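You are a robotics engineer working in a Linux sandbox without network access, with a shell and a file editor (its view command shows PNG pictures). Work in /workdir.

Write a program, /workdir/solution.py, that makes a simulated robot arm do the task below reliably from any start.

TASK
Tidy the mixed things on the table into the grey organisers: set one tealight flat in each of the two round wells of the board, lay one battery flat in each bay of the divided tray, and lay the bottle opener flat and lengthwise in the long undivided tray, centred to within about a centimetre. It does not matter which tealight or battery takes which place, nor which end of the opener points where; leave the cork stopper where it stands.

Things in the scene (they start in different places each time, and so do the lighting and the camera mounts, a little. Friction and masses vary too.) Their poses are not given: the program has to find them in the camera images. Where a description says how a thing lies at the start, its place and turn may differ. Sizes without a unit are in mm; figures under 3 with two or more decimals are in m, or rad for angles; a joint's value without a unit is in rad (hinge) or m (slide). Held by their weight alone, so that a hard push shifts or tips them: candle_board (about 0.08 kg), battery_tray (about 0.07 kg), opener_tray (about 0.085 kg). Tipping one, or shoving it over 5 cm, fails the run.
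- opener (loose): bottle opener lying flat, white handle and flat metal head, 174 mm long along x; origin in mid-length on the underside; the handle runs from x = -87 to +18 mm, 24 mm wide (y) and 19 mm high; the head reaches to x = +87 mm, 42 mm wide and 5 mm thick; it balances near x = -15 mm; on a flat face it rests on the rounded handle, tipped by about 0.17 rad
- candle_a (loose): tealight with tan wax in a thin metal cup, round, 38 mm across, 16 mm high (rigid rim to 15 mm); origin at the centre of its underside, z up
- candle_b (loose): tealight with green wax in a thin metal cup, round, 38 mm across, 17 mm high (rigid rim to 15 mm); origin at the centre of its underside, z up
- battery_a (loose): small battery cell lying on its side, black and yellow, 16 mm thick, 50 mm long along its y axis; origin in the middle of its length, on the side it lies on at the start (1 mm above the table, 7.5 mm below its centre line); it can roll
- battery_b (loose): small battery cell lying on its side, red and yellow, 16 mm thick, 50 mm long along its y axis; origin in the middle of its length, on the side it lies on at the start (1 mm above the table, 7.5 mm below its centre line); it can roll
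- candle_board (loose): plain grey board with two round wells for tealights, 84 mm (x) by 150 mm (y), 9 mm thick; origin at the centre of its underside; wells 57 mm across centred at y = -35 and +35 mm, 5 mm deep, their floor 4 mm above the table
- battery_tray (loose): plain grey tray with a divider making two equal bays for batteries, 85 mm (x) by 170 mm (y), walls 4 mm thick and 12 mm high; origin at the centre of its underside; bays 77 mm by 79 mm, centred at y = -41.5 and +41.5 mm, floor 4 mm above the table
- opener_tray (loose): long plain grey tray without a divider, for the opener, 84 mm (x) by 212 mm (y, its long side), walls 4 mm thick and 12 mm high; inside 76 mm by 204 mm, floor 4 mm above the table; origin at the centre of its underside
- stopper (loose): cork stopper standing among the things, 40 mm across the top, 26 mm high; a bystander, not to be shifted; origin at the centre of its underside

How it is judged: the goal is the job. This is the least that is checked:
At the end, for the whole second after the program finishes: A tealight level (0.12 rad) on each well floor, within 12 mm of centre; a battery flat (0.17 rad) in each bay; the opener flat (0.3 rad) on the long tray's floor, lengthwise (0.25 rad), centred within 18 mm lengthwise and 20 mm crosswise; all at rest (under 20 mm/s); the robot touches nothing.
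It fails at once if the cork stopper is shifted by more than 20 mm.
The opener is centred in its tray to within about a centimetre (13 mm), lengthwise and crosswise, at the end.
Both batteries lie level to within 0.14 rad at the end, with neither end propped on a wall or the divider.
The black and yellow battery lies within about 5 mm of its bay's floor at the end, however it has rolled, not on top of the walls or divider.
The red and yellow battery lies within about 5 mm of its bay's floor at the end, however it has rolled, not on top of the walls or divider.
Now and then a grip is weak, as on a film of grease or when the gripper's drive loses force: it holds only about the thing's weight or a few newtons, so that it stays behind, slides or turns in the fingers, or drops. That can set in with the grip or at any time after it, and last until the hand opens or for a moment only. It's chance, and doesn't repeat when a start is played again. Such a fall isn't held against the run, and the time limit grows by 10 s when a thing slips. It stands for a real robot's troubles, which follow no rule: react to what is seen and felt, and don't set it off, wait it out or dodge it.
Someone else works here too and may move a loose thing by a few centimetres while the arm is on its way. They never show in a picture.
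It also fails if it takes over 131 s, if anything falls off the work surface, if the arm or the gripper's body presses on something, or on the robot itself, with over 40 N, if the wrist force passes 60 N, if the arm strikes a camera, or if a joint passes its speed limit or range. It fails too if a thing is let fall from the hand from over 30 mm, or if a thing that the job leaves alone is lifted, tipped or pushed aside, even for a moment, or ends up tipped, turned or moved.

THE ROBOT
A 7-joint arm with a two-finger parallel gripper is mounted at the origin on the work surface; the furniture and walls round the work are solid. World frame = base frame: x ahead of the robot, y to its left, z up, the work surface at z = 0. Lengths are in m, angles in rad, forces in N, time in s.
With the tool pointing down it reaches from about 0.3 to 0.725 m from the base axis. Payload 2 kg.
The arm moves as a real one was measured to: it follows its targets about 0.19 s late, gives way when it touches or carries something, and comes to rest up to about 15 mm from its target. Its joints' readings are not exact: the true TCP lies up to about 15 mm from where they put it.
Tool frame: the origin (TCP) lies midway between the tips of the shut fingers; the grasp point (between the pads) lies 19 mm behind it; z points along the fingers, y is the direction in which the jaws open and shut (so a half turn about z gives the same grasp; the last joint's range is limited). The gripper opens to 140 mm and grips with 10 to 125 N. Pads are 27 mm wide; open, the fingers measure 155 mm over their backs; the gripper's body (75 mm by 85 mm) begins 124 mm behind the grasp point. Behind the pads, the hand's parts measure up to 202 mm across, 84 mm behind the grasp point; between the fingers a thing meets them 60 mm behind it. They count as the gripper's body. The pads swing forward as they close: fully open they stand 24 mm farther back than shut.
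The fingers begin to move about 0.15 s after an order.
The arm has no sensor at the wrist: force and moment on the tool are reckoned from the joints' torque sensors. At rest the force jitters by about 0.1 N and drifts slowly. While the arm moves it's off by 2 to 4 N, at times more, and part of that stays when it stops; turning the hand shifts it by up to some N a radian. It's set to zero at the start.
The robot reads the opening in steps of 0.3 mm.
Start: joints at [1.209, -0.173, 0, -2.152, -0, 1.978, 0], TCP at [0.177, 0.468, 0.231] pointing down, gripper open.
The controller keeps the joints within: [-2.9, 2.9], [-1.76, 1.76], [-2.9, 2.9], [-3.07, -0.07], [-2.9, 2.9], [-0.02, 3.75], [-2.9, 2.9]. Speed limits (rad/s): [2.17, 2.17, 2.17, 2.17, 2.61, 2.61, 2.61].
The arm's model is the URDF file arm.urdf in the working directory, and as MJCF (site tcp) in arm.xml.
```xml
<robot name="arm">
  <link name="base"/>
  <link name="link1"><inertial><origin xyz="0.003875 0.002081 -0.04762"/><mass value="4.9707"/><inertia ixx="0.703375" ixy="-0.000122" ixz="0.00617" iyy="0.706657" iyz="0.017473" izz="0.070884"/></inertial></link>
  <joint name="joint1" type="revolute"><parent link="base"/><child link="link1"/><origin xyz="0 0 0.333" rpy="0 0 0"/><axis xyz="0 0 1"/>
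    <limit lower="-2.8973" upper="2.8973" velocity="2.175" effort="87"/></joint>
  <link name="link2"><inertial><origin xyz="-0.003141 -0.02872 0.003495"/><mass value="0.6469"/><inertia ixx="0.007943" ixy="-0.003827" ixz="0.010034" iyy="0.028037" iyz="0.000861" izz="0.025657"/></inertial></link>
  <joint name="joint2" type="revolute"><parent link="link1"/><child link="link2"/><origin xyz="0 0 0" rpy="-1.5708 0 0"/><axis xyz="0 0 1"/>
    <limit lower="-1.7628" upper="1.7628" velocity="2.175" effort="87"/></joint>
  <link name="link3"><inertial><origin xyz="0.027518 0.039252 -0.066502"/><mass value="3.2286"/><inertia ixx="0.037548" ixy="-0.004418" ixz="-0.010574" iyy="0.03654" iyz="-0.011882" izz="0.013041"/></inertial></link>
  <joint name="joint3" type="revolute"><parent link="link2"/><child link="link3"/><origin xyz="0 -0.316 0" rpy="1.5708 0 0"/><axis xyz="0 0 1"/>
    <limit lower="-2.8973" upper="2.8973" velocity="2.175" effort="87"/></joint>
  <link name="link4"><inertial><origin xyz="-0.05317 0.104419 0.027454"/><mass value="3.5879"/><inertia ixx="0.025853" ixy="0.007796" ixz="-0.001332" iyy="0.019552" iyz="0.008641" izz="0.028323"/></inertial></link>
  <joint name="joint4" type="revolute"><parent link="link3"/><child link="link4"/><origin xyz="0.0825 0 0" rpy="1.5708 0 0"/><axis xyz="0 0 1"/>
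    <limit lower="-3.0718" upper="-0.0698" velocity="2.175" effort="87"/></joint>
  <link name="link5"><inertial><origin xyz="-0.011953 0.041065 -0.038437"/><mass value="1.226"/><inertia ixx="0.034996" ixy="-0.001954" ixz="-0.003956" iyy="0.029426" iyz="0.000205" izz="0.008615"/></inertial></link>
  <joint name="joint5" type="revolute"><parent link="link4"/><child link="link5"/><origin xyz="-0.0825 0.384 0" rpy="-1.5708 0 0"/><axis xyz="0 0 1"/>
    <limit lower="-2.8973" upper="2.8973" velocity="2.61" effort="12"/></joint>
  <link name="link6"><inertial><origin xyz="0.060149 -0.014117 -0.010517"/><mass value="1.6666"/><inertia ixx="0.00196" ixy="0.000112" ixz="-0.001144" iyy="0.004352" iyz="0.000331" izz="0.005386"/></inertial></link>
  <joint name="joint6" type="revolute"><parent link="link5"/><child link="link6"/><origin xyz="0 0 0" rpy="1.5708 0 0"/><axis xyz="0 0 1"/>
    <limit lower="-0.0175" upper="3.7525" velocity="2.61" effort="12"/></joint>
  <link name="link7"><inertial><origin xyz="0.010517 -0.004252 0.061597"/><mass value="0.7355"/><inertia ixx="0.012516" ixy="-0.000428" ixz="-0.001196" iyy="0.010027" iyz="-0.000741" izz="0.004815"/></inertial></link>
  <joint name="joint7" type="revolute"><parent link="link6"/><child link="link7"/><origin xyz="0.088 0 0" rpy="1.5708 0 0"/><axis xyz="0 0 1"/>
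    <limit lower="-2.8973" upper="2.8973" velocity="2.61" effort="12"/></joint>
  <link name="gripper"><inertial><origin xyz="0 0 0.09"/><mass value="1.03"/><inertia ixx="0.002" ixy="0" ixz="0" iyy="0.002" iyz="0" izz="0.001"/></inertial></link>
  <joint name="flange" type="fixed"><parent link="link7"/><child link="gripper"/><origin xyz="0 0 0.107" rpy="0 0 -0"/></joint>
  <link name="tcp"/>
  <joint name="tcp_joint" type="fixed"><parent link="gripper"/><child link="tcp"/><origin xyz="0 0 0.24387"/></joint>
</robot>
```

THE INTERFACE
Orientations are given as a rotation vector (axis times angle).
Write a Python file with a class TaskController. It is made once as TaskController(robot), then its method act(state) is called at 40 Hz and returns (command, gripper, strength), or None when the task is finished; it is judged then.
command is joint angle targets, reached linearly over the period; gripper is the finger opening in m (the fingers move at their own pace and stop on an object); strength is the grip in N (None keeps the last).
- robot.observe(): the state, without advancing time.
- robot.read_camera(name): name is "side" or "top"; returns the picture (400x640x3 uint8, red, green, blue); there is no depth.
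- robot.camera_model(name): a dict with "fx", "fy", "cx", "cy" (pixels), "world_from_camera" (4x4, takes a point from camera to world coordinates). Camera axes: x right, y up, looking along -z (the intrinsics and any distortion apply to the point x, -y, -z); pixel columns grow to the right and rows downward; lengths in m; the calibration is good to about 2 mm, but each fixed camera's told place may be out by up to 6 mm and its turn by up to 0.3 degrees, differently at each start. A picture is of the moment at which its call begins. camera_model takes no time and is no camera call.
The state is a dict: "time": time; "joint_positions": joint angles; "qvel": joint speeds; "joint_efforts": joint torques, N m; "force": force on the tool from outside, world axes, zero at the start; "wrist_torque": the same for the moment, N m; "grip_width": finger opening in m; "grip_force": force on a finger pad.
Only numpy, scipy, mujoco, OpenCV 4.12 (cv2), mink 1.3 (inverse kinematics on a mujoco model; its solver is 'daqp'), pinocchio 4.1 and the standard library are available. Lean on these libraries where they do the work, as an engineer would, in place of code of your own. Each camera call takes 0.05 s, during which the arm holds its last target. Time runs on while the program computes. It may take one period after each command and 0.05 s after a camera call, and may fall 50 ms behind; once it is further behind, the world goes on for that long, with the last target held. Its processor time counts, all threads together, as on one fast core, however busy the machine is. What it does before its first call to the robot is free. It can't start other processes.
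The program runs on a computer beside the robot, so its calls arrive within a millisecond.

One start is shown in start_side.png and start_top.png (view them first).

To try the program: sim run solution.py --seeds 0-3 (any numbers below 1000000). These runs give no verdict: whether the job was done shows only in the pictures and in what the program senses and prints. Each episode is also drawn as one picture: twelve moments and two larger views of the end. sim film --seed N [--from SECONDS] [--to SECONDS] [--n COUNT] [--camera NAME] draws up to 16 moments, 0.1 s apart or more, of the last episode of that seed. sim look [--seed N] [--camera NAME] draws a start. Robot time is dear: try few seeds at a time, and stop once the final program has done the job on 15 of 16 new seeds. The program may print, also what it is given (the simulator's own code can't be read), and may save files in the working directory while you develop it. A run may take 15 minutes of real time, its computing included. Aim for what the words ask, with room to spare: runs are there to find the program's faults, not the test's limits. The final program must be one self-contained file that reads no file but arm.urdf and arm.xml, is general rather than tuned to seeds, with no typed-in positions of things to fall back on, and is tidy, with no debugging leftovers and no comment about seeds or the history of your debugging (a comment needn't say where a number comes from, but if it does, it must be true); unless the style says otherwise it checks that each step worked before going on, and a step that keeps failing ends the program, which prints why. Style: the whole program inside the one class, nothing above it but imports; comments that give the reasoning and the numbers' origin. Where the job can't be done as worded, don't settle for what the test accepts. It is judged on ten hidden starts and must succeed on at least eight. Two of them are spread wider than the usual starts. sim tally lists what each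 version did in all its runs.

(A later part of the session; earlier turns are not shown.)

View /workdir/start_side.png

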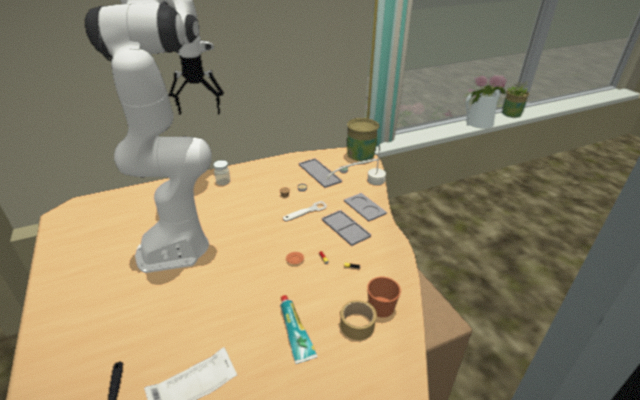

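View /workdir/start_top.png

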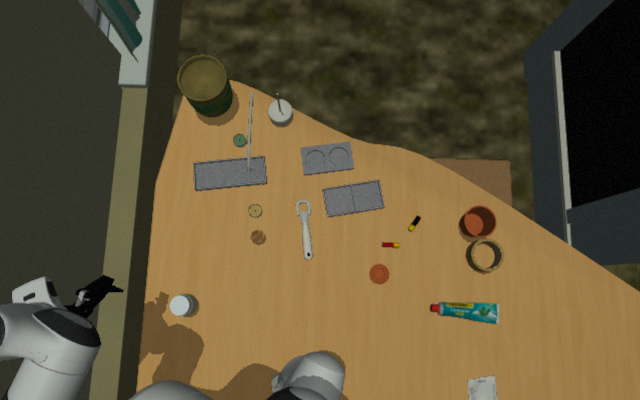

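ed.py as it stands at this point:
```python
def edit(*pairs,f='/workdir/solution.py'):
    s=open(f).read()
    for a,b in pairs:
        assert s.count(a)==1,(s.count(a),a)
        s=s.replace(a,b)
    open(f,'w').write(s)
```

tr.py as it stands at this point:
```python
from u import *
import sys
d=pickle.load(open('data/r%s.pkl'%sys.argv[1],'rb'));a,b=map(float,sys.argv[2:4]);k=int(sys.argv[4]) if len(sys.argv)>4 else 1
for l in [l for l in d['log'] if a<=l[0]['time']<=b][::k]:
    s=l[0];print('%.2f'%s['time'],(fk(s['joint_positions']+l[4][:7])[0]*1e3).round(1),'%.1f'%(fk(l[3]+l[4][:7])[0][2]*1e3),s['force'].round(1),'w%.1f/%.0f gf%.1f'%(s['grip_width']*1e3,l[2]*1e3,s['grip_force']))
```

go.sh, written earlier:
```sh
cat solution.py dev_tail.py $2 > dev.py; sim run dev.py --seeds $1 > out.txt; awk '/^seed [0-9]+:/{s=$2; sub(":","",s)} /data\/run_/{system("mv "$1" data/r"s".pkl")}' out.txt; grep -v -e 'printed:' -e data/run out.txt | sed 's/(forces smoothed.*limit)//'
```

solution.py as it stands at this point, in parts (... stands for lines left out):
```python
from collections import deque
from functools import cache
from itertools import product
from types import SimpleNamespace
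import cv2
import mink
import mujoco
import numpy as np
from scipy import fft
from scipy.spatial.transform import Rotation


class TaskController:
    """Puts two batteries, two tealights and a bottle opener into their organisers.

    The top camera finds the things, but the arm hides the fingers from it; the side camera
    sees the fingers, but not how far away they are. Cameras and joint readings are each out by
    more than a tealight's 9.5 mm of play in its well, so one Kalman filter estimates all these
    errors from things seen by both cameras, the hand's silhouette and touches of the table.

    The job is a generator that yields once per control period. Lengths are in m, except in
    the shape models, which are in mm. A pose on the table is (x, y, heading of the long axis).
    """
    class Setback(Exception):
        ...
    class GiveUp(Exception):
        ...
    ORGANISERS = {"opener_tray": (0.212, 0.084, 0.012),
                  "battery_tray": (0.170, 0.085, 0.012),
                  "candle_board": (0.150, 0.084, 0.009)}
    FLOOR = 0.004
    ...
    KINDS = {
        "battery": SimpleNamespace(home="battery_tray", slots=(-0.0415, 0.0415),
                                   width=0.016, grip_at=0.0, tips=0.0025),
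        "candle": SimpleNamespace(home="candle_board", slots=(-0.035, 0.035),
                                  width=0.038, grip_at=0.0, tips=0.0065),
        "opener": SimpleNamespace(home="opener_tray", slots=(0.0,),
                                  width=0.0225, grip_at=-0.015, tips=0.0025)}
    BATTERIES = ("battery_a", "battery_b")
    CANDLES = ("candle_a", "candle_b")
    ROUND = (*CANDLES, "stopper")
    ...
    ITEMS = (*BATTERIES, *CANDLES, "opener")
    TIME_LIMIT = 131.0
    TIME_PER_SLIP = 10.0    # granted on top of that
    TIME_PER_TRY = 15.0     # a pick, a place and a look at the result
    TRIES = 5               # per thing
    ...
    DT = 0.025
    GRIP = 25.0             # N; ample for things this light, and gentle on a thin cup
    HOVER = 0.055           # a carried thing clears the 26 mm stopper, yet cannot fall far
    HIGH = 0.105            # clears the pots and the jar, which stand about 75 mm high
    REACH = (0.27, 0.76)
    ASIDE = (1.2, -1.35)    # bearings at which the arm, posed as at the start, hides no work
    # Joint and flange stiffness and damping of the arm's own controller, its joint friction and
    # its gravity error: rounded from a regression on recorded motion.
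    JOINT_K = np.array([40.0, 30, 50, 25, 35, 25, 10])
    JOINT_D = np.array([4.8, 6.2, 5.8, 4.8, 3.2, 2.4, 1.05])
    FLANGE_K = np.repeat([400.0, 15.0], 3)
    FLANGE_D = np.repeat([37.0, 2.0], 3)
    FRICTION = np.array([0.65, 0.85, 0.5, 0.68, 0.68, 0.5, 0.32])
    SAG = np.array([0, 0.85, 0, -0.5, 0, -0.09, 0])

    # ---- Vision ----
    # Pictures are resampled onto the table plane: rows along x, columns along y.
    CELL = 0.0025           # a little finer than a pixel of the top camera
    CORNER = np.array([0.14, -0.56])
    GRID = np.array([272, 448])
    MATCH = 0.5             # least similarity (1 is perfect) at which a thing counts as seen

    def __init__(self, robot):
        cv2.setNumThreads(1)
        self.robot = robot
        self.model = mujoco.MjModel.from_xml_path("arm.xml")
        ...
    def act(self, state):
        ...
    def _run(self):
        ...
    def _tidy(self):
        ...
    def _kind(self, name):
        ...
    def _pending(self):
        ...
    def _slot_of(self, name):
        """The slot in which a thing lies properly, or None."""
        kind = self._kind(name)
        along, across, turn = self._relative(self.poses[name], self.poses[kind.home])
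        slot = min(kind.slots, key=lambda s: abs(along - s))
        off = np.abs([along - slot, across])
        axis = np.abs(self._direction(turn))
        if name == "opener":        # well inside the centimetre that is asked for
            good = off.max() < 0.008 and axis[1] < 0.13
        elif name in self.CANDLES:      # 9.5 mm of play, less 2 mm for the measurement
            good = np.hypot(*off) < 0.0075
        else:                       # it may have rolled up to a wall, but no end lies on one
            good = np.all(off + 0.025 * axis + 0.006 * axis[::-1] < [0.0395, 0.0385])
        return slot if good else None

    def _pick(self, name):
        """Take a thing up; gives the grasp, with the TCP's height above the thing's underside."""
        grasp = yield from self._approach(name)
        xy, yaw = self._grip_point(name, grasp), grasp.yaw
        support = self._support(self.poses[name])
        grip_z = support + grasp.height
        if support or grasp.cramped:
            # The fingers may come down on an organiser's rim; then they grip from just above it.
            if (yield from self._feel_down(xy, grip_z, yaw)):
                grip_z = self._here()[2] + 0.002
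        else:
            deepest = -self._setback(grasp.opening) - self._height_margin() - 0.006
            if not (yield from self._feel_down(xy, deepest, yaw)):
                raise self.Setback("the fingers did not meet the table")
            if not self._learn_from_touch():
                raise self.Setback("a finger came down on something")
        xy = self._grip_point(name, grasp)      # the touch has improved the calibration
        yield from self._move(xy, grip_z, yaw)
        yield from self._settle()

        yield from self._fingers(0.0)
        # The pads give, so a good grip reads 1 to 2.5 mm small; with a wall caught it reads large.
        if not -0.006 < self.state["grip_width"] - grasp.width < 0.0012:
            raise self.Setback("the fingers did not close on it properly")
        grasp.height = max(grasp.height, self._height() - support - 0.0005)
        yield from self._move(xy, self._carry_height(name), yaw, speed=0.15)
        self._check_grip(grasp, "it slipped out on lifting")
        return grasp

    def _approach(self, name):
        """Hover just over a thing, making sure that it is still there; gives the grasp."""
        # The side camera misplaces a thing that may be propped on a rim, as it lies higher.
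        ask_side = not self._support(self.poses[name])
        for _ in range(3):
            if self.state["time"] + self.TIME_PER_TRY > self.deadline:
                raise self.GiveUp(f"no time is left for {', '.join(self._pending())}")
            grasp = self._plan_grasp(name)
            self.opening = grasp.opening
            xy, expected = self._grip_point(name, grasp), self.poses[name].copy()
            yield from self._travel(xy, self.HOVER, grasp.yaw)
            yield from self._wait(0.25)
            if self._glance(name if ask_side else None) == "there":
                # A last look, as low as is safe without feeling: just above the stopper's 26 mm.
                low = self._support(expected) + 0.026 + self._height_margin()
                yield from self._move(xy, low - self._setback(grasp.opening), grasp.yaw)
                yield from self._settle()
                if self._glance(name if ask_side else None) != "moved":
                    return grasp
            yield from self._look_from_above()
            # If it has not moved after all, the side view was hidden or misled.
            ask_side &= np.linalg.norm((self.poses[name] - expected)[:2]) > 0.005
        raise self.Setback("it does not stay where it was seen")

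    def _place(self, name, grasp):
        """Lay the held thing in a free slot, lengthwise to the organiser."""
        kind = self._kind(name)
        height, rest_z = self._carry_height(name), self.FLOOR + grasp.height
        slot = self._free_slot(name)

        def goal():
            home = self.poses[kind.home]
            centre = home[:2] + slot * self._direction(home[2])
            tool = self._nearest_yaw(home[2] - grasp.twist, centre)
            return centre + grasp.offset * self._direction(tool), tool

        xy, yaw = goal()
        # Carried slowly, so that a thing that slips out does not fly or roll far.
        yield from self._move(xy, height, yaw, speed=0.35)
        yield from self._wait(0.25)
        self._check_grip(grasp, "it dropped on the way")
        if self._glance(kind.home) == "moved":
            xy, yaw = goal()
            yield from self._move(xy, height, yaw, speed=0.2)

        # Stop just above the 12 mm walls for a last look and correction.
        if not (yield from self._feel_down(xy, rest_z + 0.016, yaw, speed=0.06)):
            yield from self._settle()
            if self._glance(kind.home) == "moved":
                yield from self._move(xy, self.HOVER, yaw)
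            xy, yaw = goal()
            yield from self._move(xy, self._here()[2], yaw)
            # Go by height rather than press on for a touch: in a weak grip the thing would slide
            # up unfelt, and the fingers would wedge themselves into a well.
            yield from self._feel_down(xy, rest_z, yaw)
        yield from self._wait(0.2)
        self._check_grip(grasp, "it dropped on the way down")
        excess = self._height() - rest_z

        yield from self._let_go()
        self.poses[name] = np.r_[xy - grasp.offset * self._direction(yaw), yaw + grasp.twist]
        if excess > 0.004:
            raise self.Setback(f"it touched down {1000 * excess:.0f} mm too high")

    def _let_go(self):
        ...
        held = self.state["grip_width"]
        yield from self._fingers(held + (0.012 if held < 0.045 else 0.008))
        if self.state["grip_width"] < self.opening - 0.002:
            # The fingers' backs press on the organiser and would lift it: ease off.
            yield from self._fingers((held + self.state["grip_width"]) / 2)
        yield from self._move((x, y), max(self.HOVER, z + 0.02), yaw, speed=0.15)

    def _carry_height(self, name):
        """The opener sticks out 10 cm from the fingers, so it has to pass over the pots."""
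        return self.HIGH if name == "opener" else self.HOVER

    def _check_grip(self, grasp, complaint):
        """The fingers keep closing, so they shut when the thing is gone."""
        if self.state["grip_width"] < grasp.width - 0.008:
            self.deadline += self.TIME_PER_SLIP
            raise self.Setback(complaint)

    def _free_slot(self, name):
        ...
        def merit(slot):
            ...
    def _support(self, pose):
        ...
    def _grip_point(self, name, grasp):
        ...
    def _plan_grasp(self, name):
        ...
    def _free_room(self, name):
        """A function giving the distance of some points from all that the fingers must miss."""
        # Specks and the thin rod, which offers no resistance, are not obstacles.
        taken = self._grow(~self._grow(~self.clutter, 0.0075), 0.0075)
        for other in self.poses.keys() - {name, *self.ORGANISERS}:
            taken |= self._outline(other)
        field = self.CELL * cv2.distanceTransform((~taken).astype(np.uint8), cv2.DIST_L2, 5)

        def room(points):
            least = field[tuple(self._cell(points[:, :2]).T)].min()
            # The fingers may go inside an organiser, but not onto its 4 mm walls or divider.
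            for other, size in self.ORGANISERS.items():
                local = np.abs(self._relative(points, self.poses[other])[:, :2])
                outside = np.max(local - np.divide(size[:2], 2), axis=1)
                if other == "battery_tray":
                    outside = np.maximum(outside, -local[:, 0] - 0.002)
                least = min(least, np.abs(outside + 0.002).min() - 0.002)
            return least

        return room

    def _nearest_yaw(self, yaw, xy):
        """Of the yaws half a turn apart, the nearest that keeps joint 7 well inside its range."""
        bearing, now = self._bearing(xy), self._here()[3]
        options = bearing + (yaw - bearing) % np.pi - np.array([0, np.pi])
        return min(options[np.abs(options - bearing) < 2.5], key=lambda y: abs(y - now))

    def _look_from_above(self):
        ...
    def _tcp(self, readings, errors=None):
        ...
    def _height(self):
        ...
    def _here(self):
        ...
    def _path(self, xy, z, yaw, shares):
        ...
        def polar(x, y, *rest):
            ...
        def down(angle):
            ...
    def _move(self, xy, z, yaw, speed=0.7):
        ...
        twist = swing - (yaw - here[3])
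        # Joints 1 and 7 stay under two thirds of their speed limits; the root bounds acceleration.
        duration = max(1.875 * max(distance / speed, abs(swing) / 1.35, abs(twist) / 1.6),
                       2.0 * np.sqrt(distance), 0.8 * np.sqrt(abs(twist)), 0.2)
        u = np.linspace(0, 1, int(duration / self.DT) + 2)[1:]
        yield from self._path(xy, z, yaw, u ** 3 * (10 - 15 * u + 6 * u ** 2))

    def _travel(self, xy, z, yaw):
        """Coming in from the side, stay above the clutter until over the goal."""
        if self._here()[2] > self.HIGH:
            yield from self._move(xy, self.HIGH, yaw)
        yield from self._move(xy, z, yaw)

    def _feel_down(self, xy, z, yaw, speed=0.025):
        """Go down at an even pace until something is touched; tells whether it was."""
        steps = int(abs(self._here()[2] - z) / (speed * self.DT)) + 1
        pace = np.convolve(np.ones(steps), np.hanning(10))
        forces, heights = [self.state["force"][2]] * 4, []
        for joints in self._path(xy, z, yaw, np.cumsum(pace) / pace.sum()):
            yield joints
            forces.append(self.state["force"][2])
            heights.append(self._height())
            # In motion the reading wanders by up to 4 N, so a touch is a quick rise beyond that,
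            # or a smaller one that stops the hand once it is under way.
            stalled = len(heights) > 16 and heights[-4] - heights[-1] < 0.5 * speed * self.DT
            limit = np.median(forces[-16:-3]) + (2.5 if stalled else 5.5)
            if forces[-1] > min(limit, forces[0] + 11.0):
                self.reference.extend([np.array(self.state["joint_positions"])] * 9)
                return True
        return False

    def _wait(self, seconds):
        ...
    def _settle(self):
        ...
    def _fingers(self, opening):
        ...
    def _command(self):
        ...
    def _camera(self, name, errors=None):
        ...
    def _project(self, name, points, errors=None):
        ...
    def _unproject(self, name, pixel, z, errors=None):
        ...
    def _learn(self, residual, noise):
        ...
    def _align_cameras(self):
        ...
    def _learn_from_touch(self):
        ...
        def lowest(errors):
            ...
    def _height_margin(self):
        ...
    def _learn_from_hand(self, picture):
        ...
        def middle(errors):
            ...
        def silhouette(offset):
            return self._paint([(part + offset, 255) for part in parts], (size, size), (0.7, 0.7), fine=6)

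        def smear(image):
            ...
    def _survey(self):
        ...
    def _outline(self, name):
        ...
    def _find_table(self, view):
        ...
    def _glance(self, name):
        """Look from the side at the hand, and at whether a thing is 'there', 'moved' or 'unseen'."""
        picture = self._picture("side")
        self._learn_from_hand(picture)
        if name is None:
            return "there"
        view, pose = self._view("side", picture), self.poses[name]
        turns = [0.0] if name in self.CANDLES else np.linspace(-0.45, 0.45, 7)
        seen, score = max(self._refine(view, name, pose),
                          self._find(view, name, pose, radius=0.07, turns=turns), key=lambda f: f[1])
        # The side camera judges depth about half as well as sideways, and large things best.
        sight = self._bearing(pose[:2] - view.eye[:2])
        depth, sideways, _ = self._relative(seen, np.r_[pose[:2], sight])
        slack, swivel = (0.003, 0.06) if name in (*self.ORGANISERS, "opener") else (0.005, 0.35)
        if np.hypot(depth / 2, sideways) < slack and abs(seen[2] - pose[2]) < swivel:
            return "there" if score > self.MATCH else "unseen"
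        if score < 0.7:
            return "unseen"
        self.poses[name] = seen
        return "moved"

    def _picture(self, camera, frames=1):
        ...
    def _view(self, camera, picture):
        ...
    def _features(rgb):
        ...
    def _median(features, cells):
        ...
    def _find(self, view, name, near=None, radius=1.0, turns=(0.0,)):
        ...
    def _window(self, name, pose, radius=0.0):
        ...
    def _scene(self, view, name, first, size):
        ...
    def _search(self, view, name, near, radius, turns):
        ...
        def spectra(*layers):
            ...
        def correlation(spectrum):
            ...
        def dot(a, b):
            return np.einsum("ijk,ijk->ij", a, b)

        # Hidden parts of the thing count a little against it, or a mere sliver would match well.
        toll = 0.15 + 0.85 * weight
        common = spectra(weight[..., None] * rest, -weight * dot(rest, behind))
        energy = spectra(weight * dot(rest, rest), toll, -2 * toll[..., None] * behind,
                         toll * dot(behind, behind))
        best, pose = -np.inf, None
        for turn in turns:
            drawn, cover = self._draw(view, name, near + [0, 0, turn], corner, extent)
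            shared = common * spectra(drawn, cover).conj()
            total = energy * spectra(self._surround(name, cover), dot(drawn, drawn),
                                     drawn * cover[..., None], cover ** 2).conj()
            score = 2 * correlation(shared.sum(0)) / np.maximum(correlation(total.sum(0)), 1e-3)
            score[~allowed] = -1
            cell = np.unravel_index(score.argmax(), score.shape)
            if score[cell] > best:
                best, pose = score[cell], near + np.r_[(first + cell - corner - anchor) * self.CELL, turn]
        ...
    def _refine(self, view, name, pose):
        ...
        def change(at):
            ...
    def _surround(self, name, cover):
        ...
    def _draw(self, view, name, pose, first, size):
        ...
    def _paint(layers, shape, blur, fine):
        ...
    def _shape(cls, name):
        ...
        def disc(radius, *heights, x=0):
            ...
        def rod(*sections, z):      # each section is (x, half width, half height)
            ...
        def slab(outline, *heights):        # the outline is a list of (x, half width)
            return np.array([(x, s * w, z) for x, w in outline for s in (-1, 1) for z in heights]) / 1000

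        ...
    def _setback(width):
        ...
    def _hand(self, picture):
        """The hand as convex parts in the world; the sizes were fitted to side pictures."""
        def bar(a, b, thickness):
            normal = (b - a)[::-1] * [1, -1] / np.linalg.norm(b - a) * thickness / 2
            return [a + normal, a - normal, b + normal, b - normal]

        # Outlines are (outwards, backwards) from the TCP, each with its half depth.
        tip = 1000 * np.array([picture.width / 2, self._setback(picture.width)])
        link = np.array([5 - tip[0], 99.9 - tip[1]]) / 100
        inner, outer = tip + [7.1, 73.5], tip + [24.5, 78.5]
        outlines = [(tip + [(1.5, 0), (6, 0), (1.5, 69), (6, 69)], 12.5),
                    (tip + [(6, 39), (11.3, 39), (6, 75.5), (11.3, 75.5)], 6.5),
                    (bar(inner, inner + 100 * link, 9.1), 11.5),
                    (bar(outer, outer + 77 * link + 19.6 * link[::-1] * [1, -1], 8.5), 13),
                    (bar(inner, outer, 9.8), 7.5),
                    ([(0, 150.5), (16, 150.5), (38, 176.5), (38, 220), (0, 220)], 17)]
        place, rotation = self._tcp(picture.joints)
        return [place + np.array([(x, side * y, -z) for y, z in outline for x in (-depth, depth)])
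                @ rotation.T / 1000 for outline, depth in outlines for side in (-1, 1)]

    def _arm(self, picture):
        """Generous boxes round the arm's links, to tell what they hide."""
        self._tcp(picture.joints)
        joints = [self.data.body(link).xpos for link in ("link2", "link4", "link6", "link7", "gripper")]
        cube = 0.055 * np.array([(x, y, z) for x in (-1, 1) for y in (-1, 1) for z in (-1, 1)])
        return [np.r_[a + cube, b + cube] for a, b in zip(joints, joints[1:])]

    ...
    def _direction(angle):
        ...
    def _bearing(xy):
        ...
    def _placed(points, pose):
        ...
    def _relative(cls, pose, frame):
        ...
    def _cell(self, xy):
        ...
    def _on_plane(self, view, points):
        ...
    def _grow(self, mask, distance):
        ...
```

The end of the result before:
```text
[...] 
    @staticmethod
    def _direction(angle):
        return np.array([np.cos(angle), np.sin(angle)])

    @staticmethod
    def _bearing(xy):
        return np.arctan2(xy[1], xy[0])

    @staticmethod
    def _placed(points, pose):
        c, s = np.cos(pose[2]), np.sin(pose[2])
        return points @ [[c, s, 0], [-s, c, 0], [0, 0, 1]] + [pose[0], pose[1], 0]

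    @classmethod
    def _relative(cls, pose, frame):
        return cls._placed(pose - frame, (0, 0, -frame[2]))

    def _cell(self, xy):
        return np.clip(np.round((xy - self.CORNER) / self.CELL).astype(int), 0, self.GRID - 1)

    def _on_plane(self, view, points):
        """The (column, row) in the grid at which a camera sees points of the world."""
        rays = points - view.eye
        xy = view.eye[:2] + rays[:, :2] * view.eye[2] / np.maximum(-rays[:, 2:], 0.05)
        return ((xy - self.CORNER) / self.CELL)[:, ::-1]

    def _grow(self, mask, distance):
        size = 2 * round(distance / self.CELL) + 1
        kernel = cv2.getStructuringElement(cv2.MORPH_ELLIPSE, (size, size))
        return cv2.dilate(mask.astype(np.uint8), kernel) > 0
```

```bash
cd /workdir; python3 - <<'E'
from ed import edit
s=open('solution.py').read()
a=s.index("    def _travel(");b=s.index("    def _feel_down(")
s=s[:a]+'''    def _travel(self, xy, yaw, speed=0.7, high=False):
        """Cross the table at hover height, or high up if the way leads past scenery."""
        here = self._here()
        radii = np.linspace(np.linalg.norm(here[:2]), np.linalg.norm(xy), 40)
        way = radii * self._direction(np.linspace(self._bearing(here), self._bearing(xy), 40))
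        high = high or self._grow(self._scenery(), 0.045)[tuple(self._cell(way.T).T)].any()
        z = self.HIGH if high or here[2] > self.HIGH else self.HOVER
        if here[2] < z - 0.01:
            yield from self._move(here[:2], z, here[3])
        yield from self._move(xy, z, yaw, speed)

'''+s[b:]
a=s.index("    def _carry_height(");b=s.index("    def _check_grip(")
s=s[:a]+s[b:]
open('solution.py','w').write(s)
edit(("self._move(xy, self._carry_height(name), yaw, speed=0.15)","self._move(xy, self.HOVER, yaw, speed=0.15)"),
('''            yield from self._travel(xy, self.HOVER, grasp.yaw)
''','''            yield from self._travel(xy, grasp.yaw)
            yield from self._move(xy, self.HOVER, grasp.yaw)
'''),
("height, rest_z = self._carry_height(name), self.FLOOR + grasp.height","rest_z = self.FLOOR + grasp.height"),
('''roll far.
        yield from self._move(xy, height, yaw, speed=0.35)
''','''roll far. The opener
        # sticks out 10 cm from the fingers, so it always goes high.
        yield from self._travel(xy, yaw, speed=0.35, high=name == "opener")
'''),
("self._move(xy, height, yaw, speed=0.2)","self._move(xy, self._here()[2], yaw, speed=0.2)"),
('''            yield from self._move(xy, self._here()[2], yaw)
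            # Go by''','''            yield from self._move(xy, self._here()[2], yaw)
            self._check_grip(grasp, "it dropped on the way down")
            # Go by'''),
('''            yield from self._feel_down(xy, rest_z, yaw)
''','''            yield from self._feel_down(xy, rest_z, yaw)
        elif name == "opener":
            # It has tilted in the fingers and one end is down: press on gently to turn it level.
            yield from self._feel_down(xy, rest_z + 0.008, yaw, firm=True)
'''),
('''        self._check_grip(grasp, "it dropped on the way down")
        excess''','''        self._check_grip(grasp, "it dropped as it was set down")
        excess'''),
("def _feel_down(self, xy, z, yaw, speed=0.025):","def _feel_down(self, xy, z, yaw, speed=0.025, firm=False):"),
('''            # or a smaller one that stops the hand once it is under way.''','''            # or a smaller one that stops the hand once under way. A firm push ends only at 11 N.'''),
("if forces[-1] > min(limit, forces[0] + 11.0):","if forces[-1] > forces[0] + 11.0 or (forces[-1] > limit and not firm):"),
('''        # Specks and the thin rod, which offers no resistance, are not obstacles.
        taken = self._grow(~self._grow(~self.clutter, 0.0075), 0.0075)
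''','''        taken = self._scenery()
'''),
('''    def _nearest_yaw(''','''    def _scenery(self):
        """The clutter without specks and without the thin rod, which offers no resistance."""
        return self._grow(~self._grow(~self.clutter, 0.0075), 0.0075)

    def _nearest_yaw('''),
("rounded from a regression on recorded motion","round figures, in line with a regression on recorded motion"),
('''the sizes were fitted to side pictures."""''','''the sizes were fitted to side pictures, and
        the linkage's distance from the tips then trimmed by where placed things came to lie."""'''),
("readings are each out by","readings can each be out by"),
('''        """Look from the side at the hand, and at whether a thing is 'there', 'moved' or 'unseen'."""''','''        """Look from the side: calibrates on the hand, and tells whether the named thing, if
        any, is 'there', 'moved' (its pose is then updated) or 'unseen'."""'''),
('''            return self._paint([(part + offset, 255) for part in parts], (size, size), (0.7, 0.7), fine=6)''','''            layers = [(part + offset, 255) for part in parts]
            return self._paint(layers, (size, size), (0.7, 0.7), fine=6)'''),
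('''                best, pose = score[cell], near + np.r_[(first + cell - corner - anchor) * self.CELL, turn]''','''                best = score[cell]
                pose = near + np.r_[(first + cell - corner - anchor) * self.CELL, turn]'''),
('''            return np.array([(x, s * w, z) for x, w in outline for s in (-1, 1) for z in heights]) / 1000''','''            corners = [(x, side * w, z) for x, w in outline for side in (-1, 1) for z in heights]
            return np.array(corners) / 1000'''),
("[(x, y, z) for x in (-1, 1) for y in (-1, 1) for z in (-1, 1)]","list(product((-1, 1), repeat=3))"),
('"opener":        # well','"opener":            # well'),("else:                       # it may","else:                           # it may"),
("GRID = np.array([272, 448])","GRID = np.array([272, 448])     # covers the part of the table that the arm can reach"))
E
cat > fault2.py <<'E'

_B2=TaskController
class TaskController(_B2):
    """test only: the opener alone, first picked up tilted"""
    def _pending(s): return [n for n in super()._pending() if n=='opener']
    def _fingers(s,o):
        if o==0 and not hasattr(s,'did'):
            s.did=1;p,R=s._tcp(s.reference[-1]);s.ik.update(s.reference[-1]+s.errors[:7]);sg=np.sign(R[:2,0]@p[:2])
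            for u in np.linspace(0,1,50):
                s.tcp_task.set_target(mink.SE3.from_rotation_and_translation(mink.SO3.from_matrix(R)@mink.SO3.exp(np.array([0,-sg*.4*u,0])),p+[0,0,.004*u]))
                for _ in range(2):s.ik.integrate_inplace(mink.solve_ik(s.ik,[s.tcp_task,s.elbow_task],1.,'daqp',1e-6),1.)
                yield s.ik.q-s.errors[:7]
            yield from s._wait(.4)
            yield from super()._fingers(o)
            h=s._here();yield from s._move(h[:2],.06,h[3],.05);s.fix=1
        else: yield from super()._fingers(o)
    def _place(s,n,g):
        if s.fix:g.height=.0025;s.fix=0
        yield from super()._place(n,g)
E
sh go.sh 20-23 fault2.py; python3 tr.py 20 14 20 6
```

```text
seed 20: ran (24.77 s, 4.39 s of it while the program computed)
  peaks : {'wrist_N': 8.62, 'joint_speed': 0.61}
    20.0 s, opener: it touched down 7 mm too high; looking again.
    Done: all five things were seen in their places.
    ba(472.0 -205.4 0.47) bb(51.5 -89.1 -0.52) ca(-483.8 88.8 -0.00) cb(90.7 78.8 -0.00) or(-2.6 -2.0 -0.05) 
seed 21: ran (23.85 s, 3.25 s of it while the program computed)
  peaks : {'wrist_N': 8.33, 'joint_speed': 0.61}
    Done: all five things were seen in their places.
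    ba(-636.4 11.3 0.99) bb(-14.4 121.6 0.05) ca(132.9 27.6 -0.00) cb(530.5 19.3 -0.00) or(-4.7 1.5 0.05) 
seed 22: ran (24.11 s, 2.63 s of it while the program computed)
  peaks : {'wrist_N': 7.07, 'joint_speed': 0.62}
    Done: all five things were seen in their places.
    ba(26.6 -137.3 -0.60) bb(-31.3 145.9 -0.99) ca(-6.5 100.8 -0.00) cb(88.5 97.5 -0.00) or(1.6 -1.0 -0.02) 
seed 23: ran (24.8 s, 3.42 s of it while the program computed)
  peaks : {'wrist_N': 9.1, 'joint_speed': 0.61}; upsets: ['candle_a was moved 27 mm at 14.5 s']
    Done: all five things were seen in their places.
    ba(-253.3 129.3 -0.89) bb(235.8 282.7 -0.56) ca(-526.9 97.6 -0.00) cb(49.9 105.9 -0.00) or(-0.4 -0.3 -0.03) 
seed 20 drawn, picture: /workdir/pics/film_54_20.png
seed 21 drawn, picture: /workdir/pics/film_54_21.png
seed 22 drawn, picture: /workdir/pics/film_54_22.png
seed 23 drawn, picture: /workdir/pics/film_54_23.png
4 run
14.01 [455.2  18.3  59. ] 60.0 [-2.7  0.2 -0.5] w19.3/0 gf26.0
14.16 [453.7  18.2  56.6] 56.0 [-1.4  0.3 -0.9] w19.3/0 gf26.0
14.31 [453.6  18.2  56.1] 56.8 [-1.2  1.1 -2.1] w19.3/0 gf26.0
14.46 [454.7  18.3  74. ] 80.0 [-0.3 -0.4 -0.3] w19.3/0 gf26.0
14.61 [452.8  18.3 100.1] 103.2 [-2.9 -0.2  2.4] w19.3/0 gf26.0
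14.76 [454.3  18.3 106.6] 105.0 [-3.   0.3  1. ] w19.3/0 gf26.0
14.91 [468.3  15.6 105. ] 105.0 [-6.3  1.3 -0.1] w19.3/0 gf26.0
15.06 [510.1   5.6 104.5] 105.0 [-2.1  0.4  0.5] w19.3/0 gf26.0
15.21 [558.4  -8.6 105.5] 105.0 [-0.5  0.4  0.6] w19.3/0 gf26.0
15.36 [587.8 -17.6 104.8] 105.0 [-0.1  0.2  1.3] w19.3/0 gf26.0
15.51 [592.5 -18.5 102.9] 105.0 [-1.6  1.  -0.1] w19.3/0 gf26.0
15.78 [591.9 -14.1 103. ] 105.1 [-2.   0.9  0.8] w19.3/0 gf26.0
15.93 [591.8 -14.2 102.9] 104.5 [-1.7  1.1  1.7] w19.3/0 gf26.0
16.08 [589.5 -14.1  98.5] 97.0 [-0.6  1.8  1.2] w19.3/0 gf26.0
16.23 [588.8 -14.1  91.1] 88.2 [-0.4  0.8 -0. ] w19.3/0 gf26.0
16.38 [589.1 -14.1  80.7] 79.3 [-1.4 -0.1  0.3] w19.3/0 gf26.0
16.53 [589.9 -14.1  69.9] 70.5 [-1.7 -1.2  1.3] w19.3/0 gf26.0
16.68 [590.8 -14.2  61.1] 61.6 [-0.9  1.4  0.3] w19.3/0 gf26.0
16.83 [591.  -14.5  53.4] 52.8 [-0.4  0.5 -0.1] w19.3/0 gf26.0
16.98 [590.7 -15.6  44.9] 43.9 [-0.1 -0.1  0.4] w19.3/0 gf26.0
17.13 [590.6 -16.8  35.3] 35.0 [-0.1  0.1  1.8] w19.3/0 gf26.3
17.28 [592.3 -17.9  29. ] 26.2 [-1.9 -0.7  4.2] w19.3/0 gf26.7
17.43 [593.1 -18.2  27.2] 22.5 [-2.6 -0.7  4.5] w19.3/0 gf26.7
17.58 [592.8 -18.2  26.8] 22.5 [-1.5 -0.6  4.9] w19.3/0 gf26.8
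17.73 [592.4 -18.2  25.9] 22.5 [-1.  -0.5  4.9] w19.3/0 gf26.8
17.88 [591.7 -18.2  24.7] 22.5 [-0.4 -0.8  4.5] w19.3/0 gf26.8
18.03 [591.3 -18.2  23.9] 22.5 [-0.5 -0.2  4.3] w19.3/0 gf26.7
18.29 [591.  -16.7  23.8] 22.6 [-0.5 -0.5  4.5] w19.3/0 gf26.7
18.44 [590.9 -16.8  21.9] 22.6 [-0.9 -0.5  4.3] w19.3/0 gf26.5
18.59 [589.8 -16.8  20.8] 22.3 [-0.4 -0.2  5. ] w19.3/0 gf26.4
18.74 [589.6 -16.8  18.9] 19.2 [-0.7 -0.1  5.9] w19.3/0 gf26.0
18.89 [589.4 -16.8  15.4] 15.5 [0.  0.4 4.7] w19.3/0 gf24.5
19.04 [589.6 -16.7  13.7] 13.6 [-0.8  0.8  8.4] w19.3/0 gf24.7
19.19 [589.6 -16.7  13.7] 13.6 [-0.2  0.9  7.3] w19.3/31 gf24.5
19.34 [589.5 -16.7  13.7] 13.6 [1.1 1.1 1.3] w23.2/31 gf0.0
19.49 [587.  -16.6  10.4] 13.6 [-1.6  1.7  0.2] w31.4/31 gf0.0
19.64 [586.5 -16.6   9.5] 13.9 [-1.   1.6  0.8] w31.4/31 gf0.0
19.79 [589.5 -16.7  18.4] 25.4 [-0.9  2.  -1.8] w31.4/31 gf0.0
19.94 [589.8 -16.8  40. ] 46.3 [-0.1  1.1  3. ] w31.4/31 gf0.0
```

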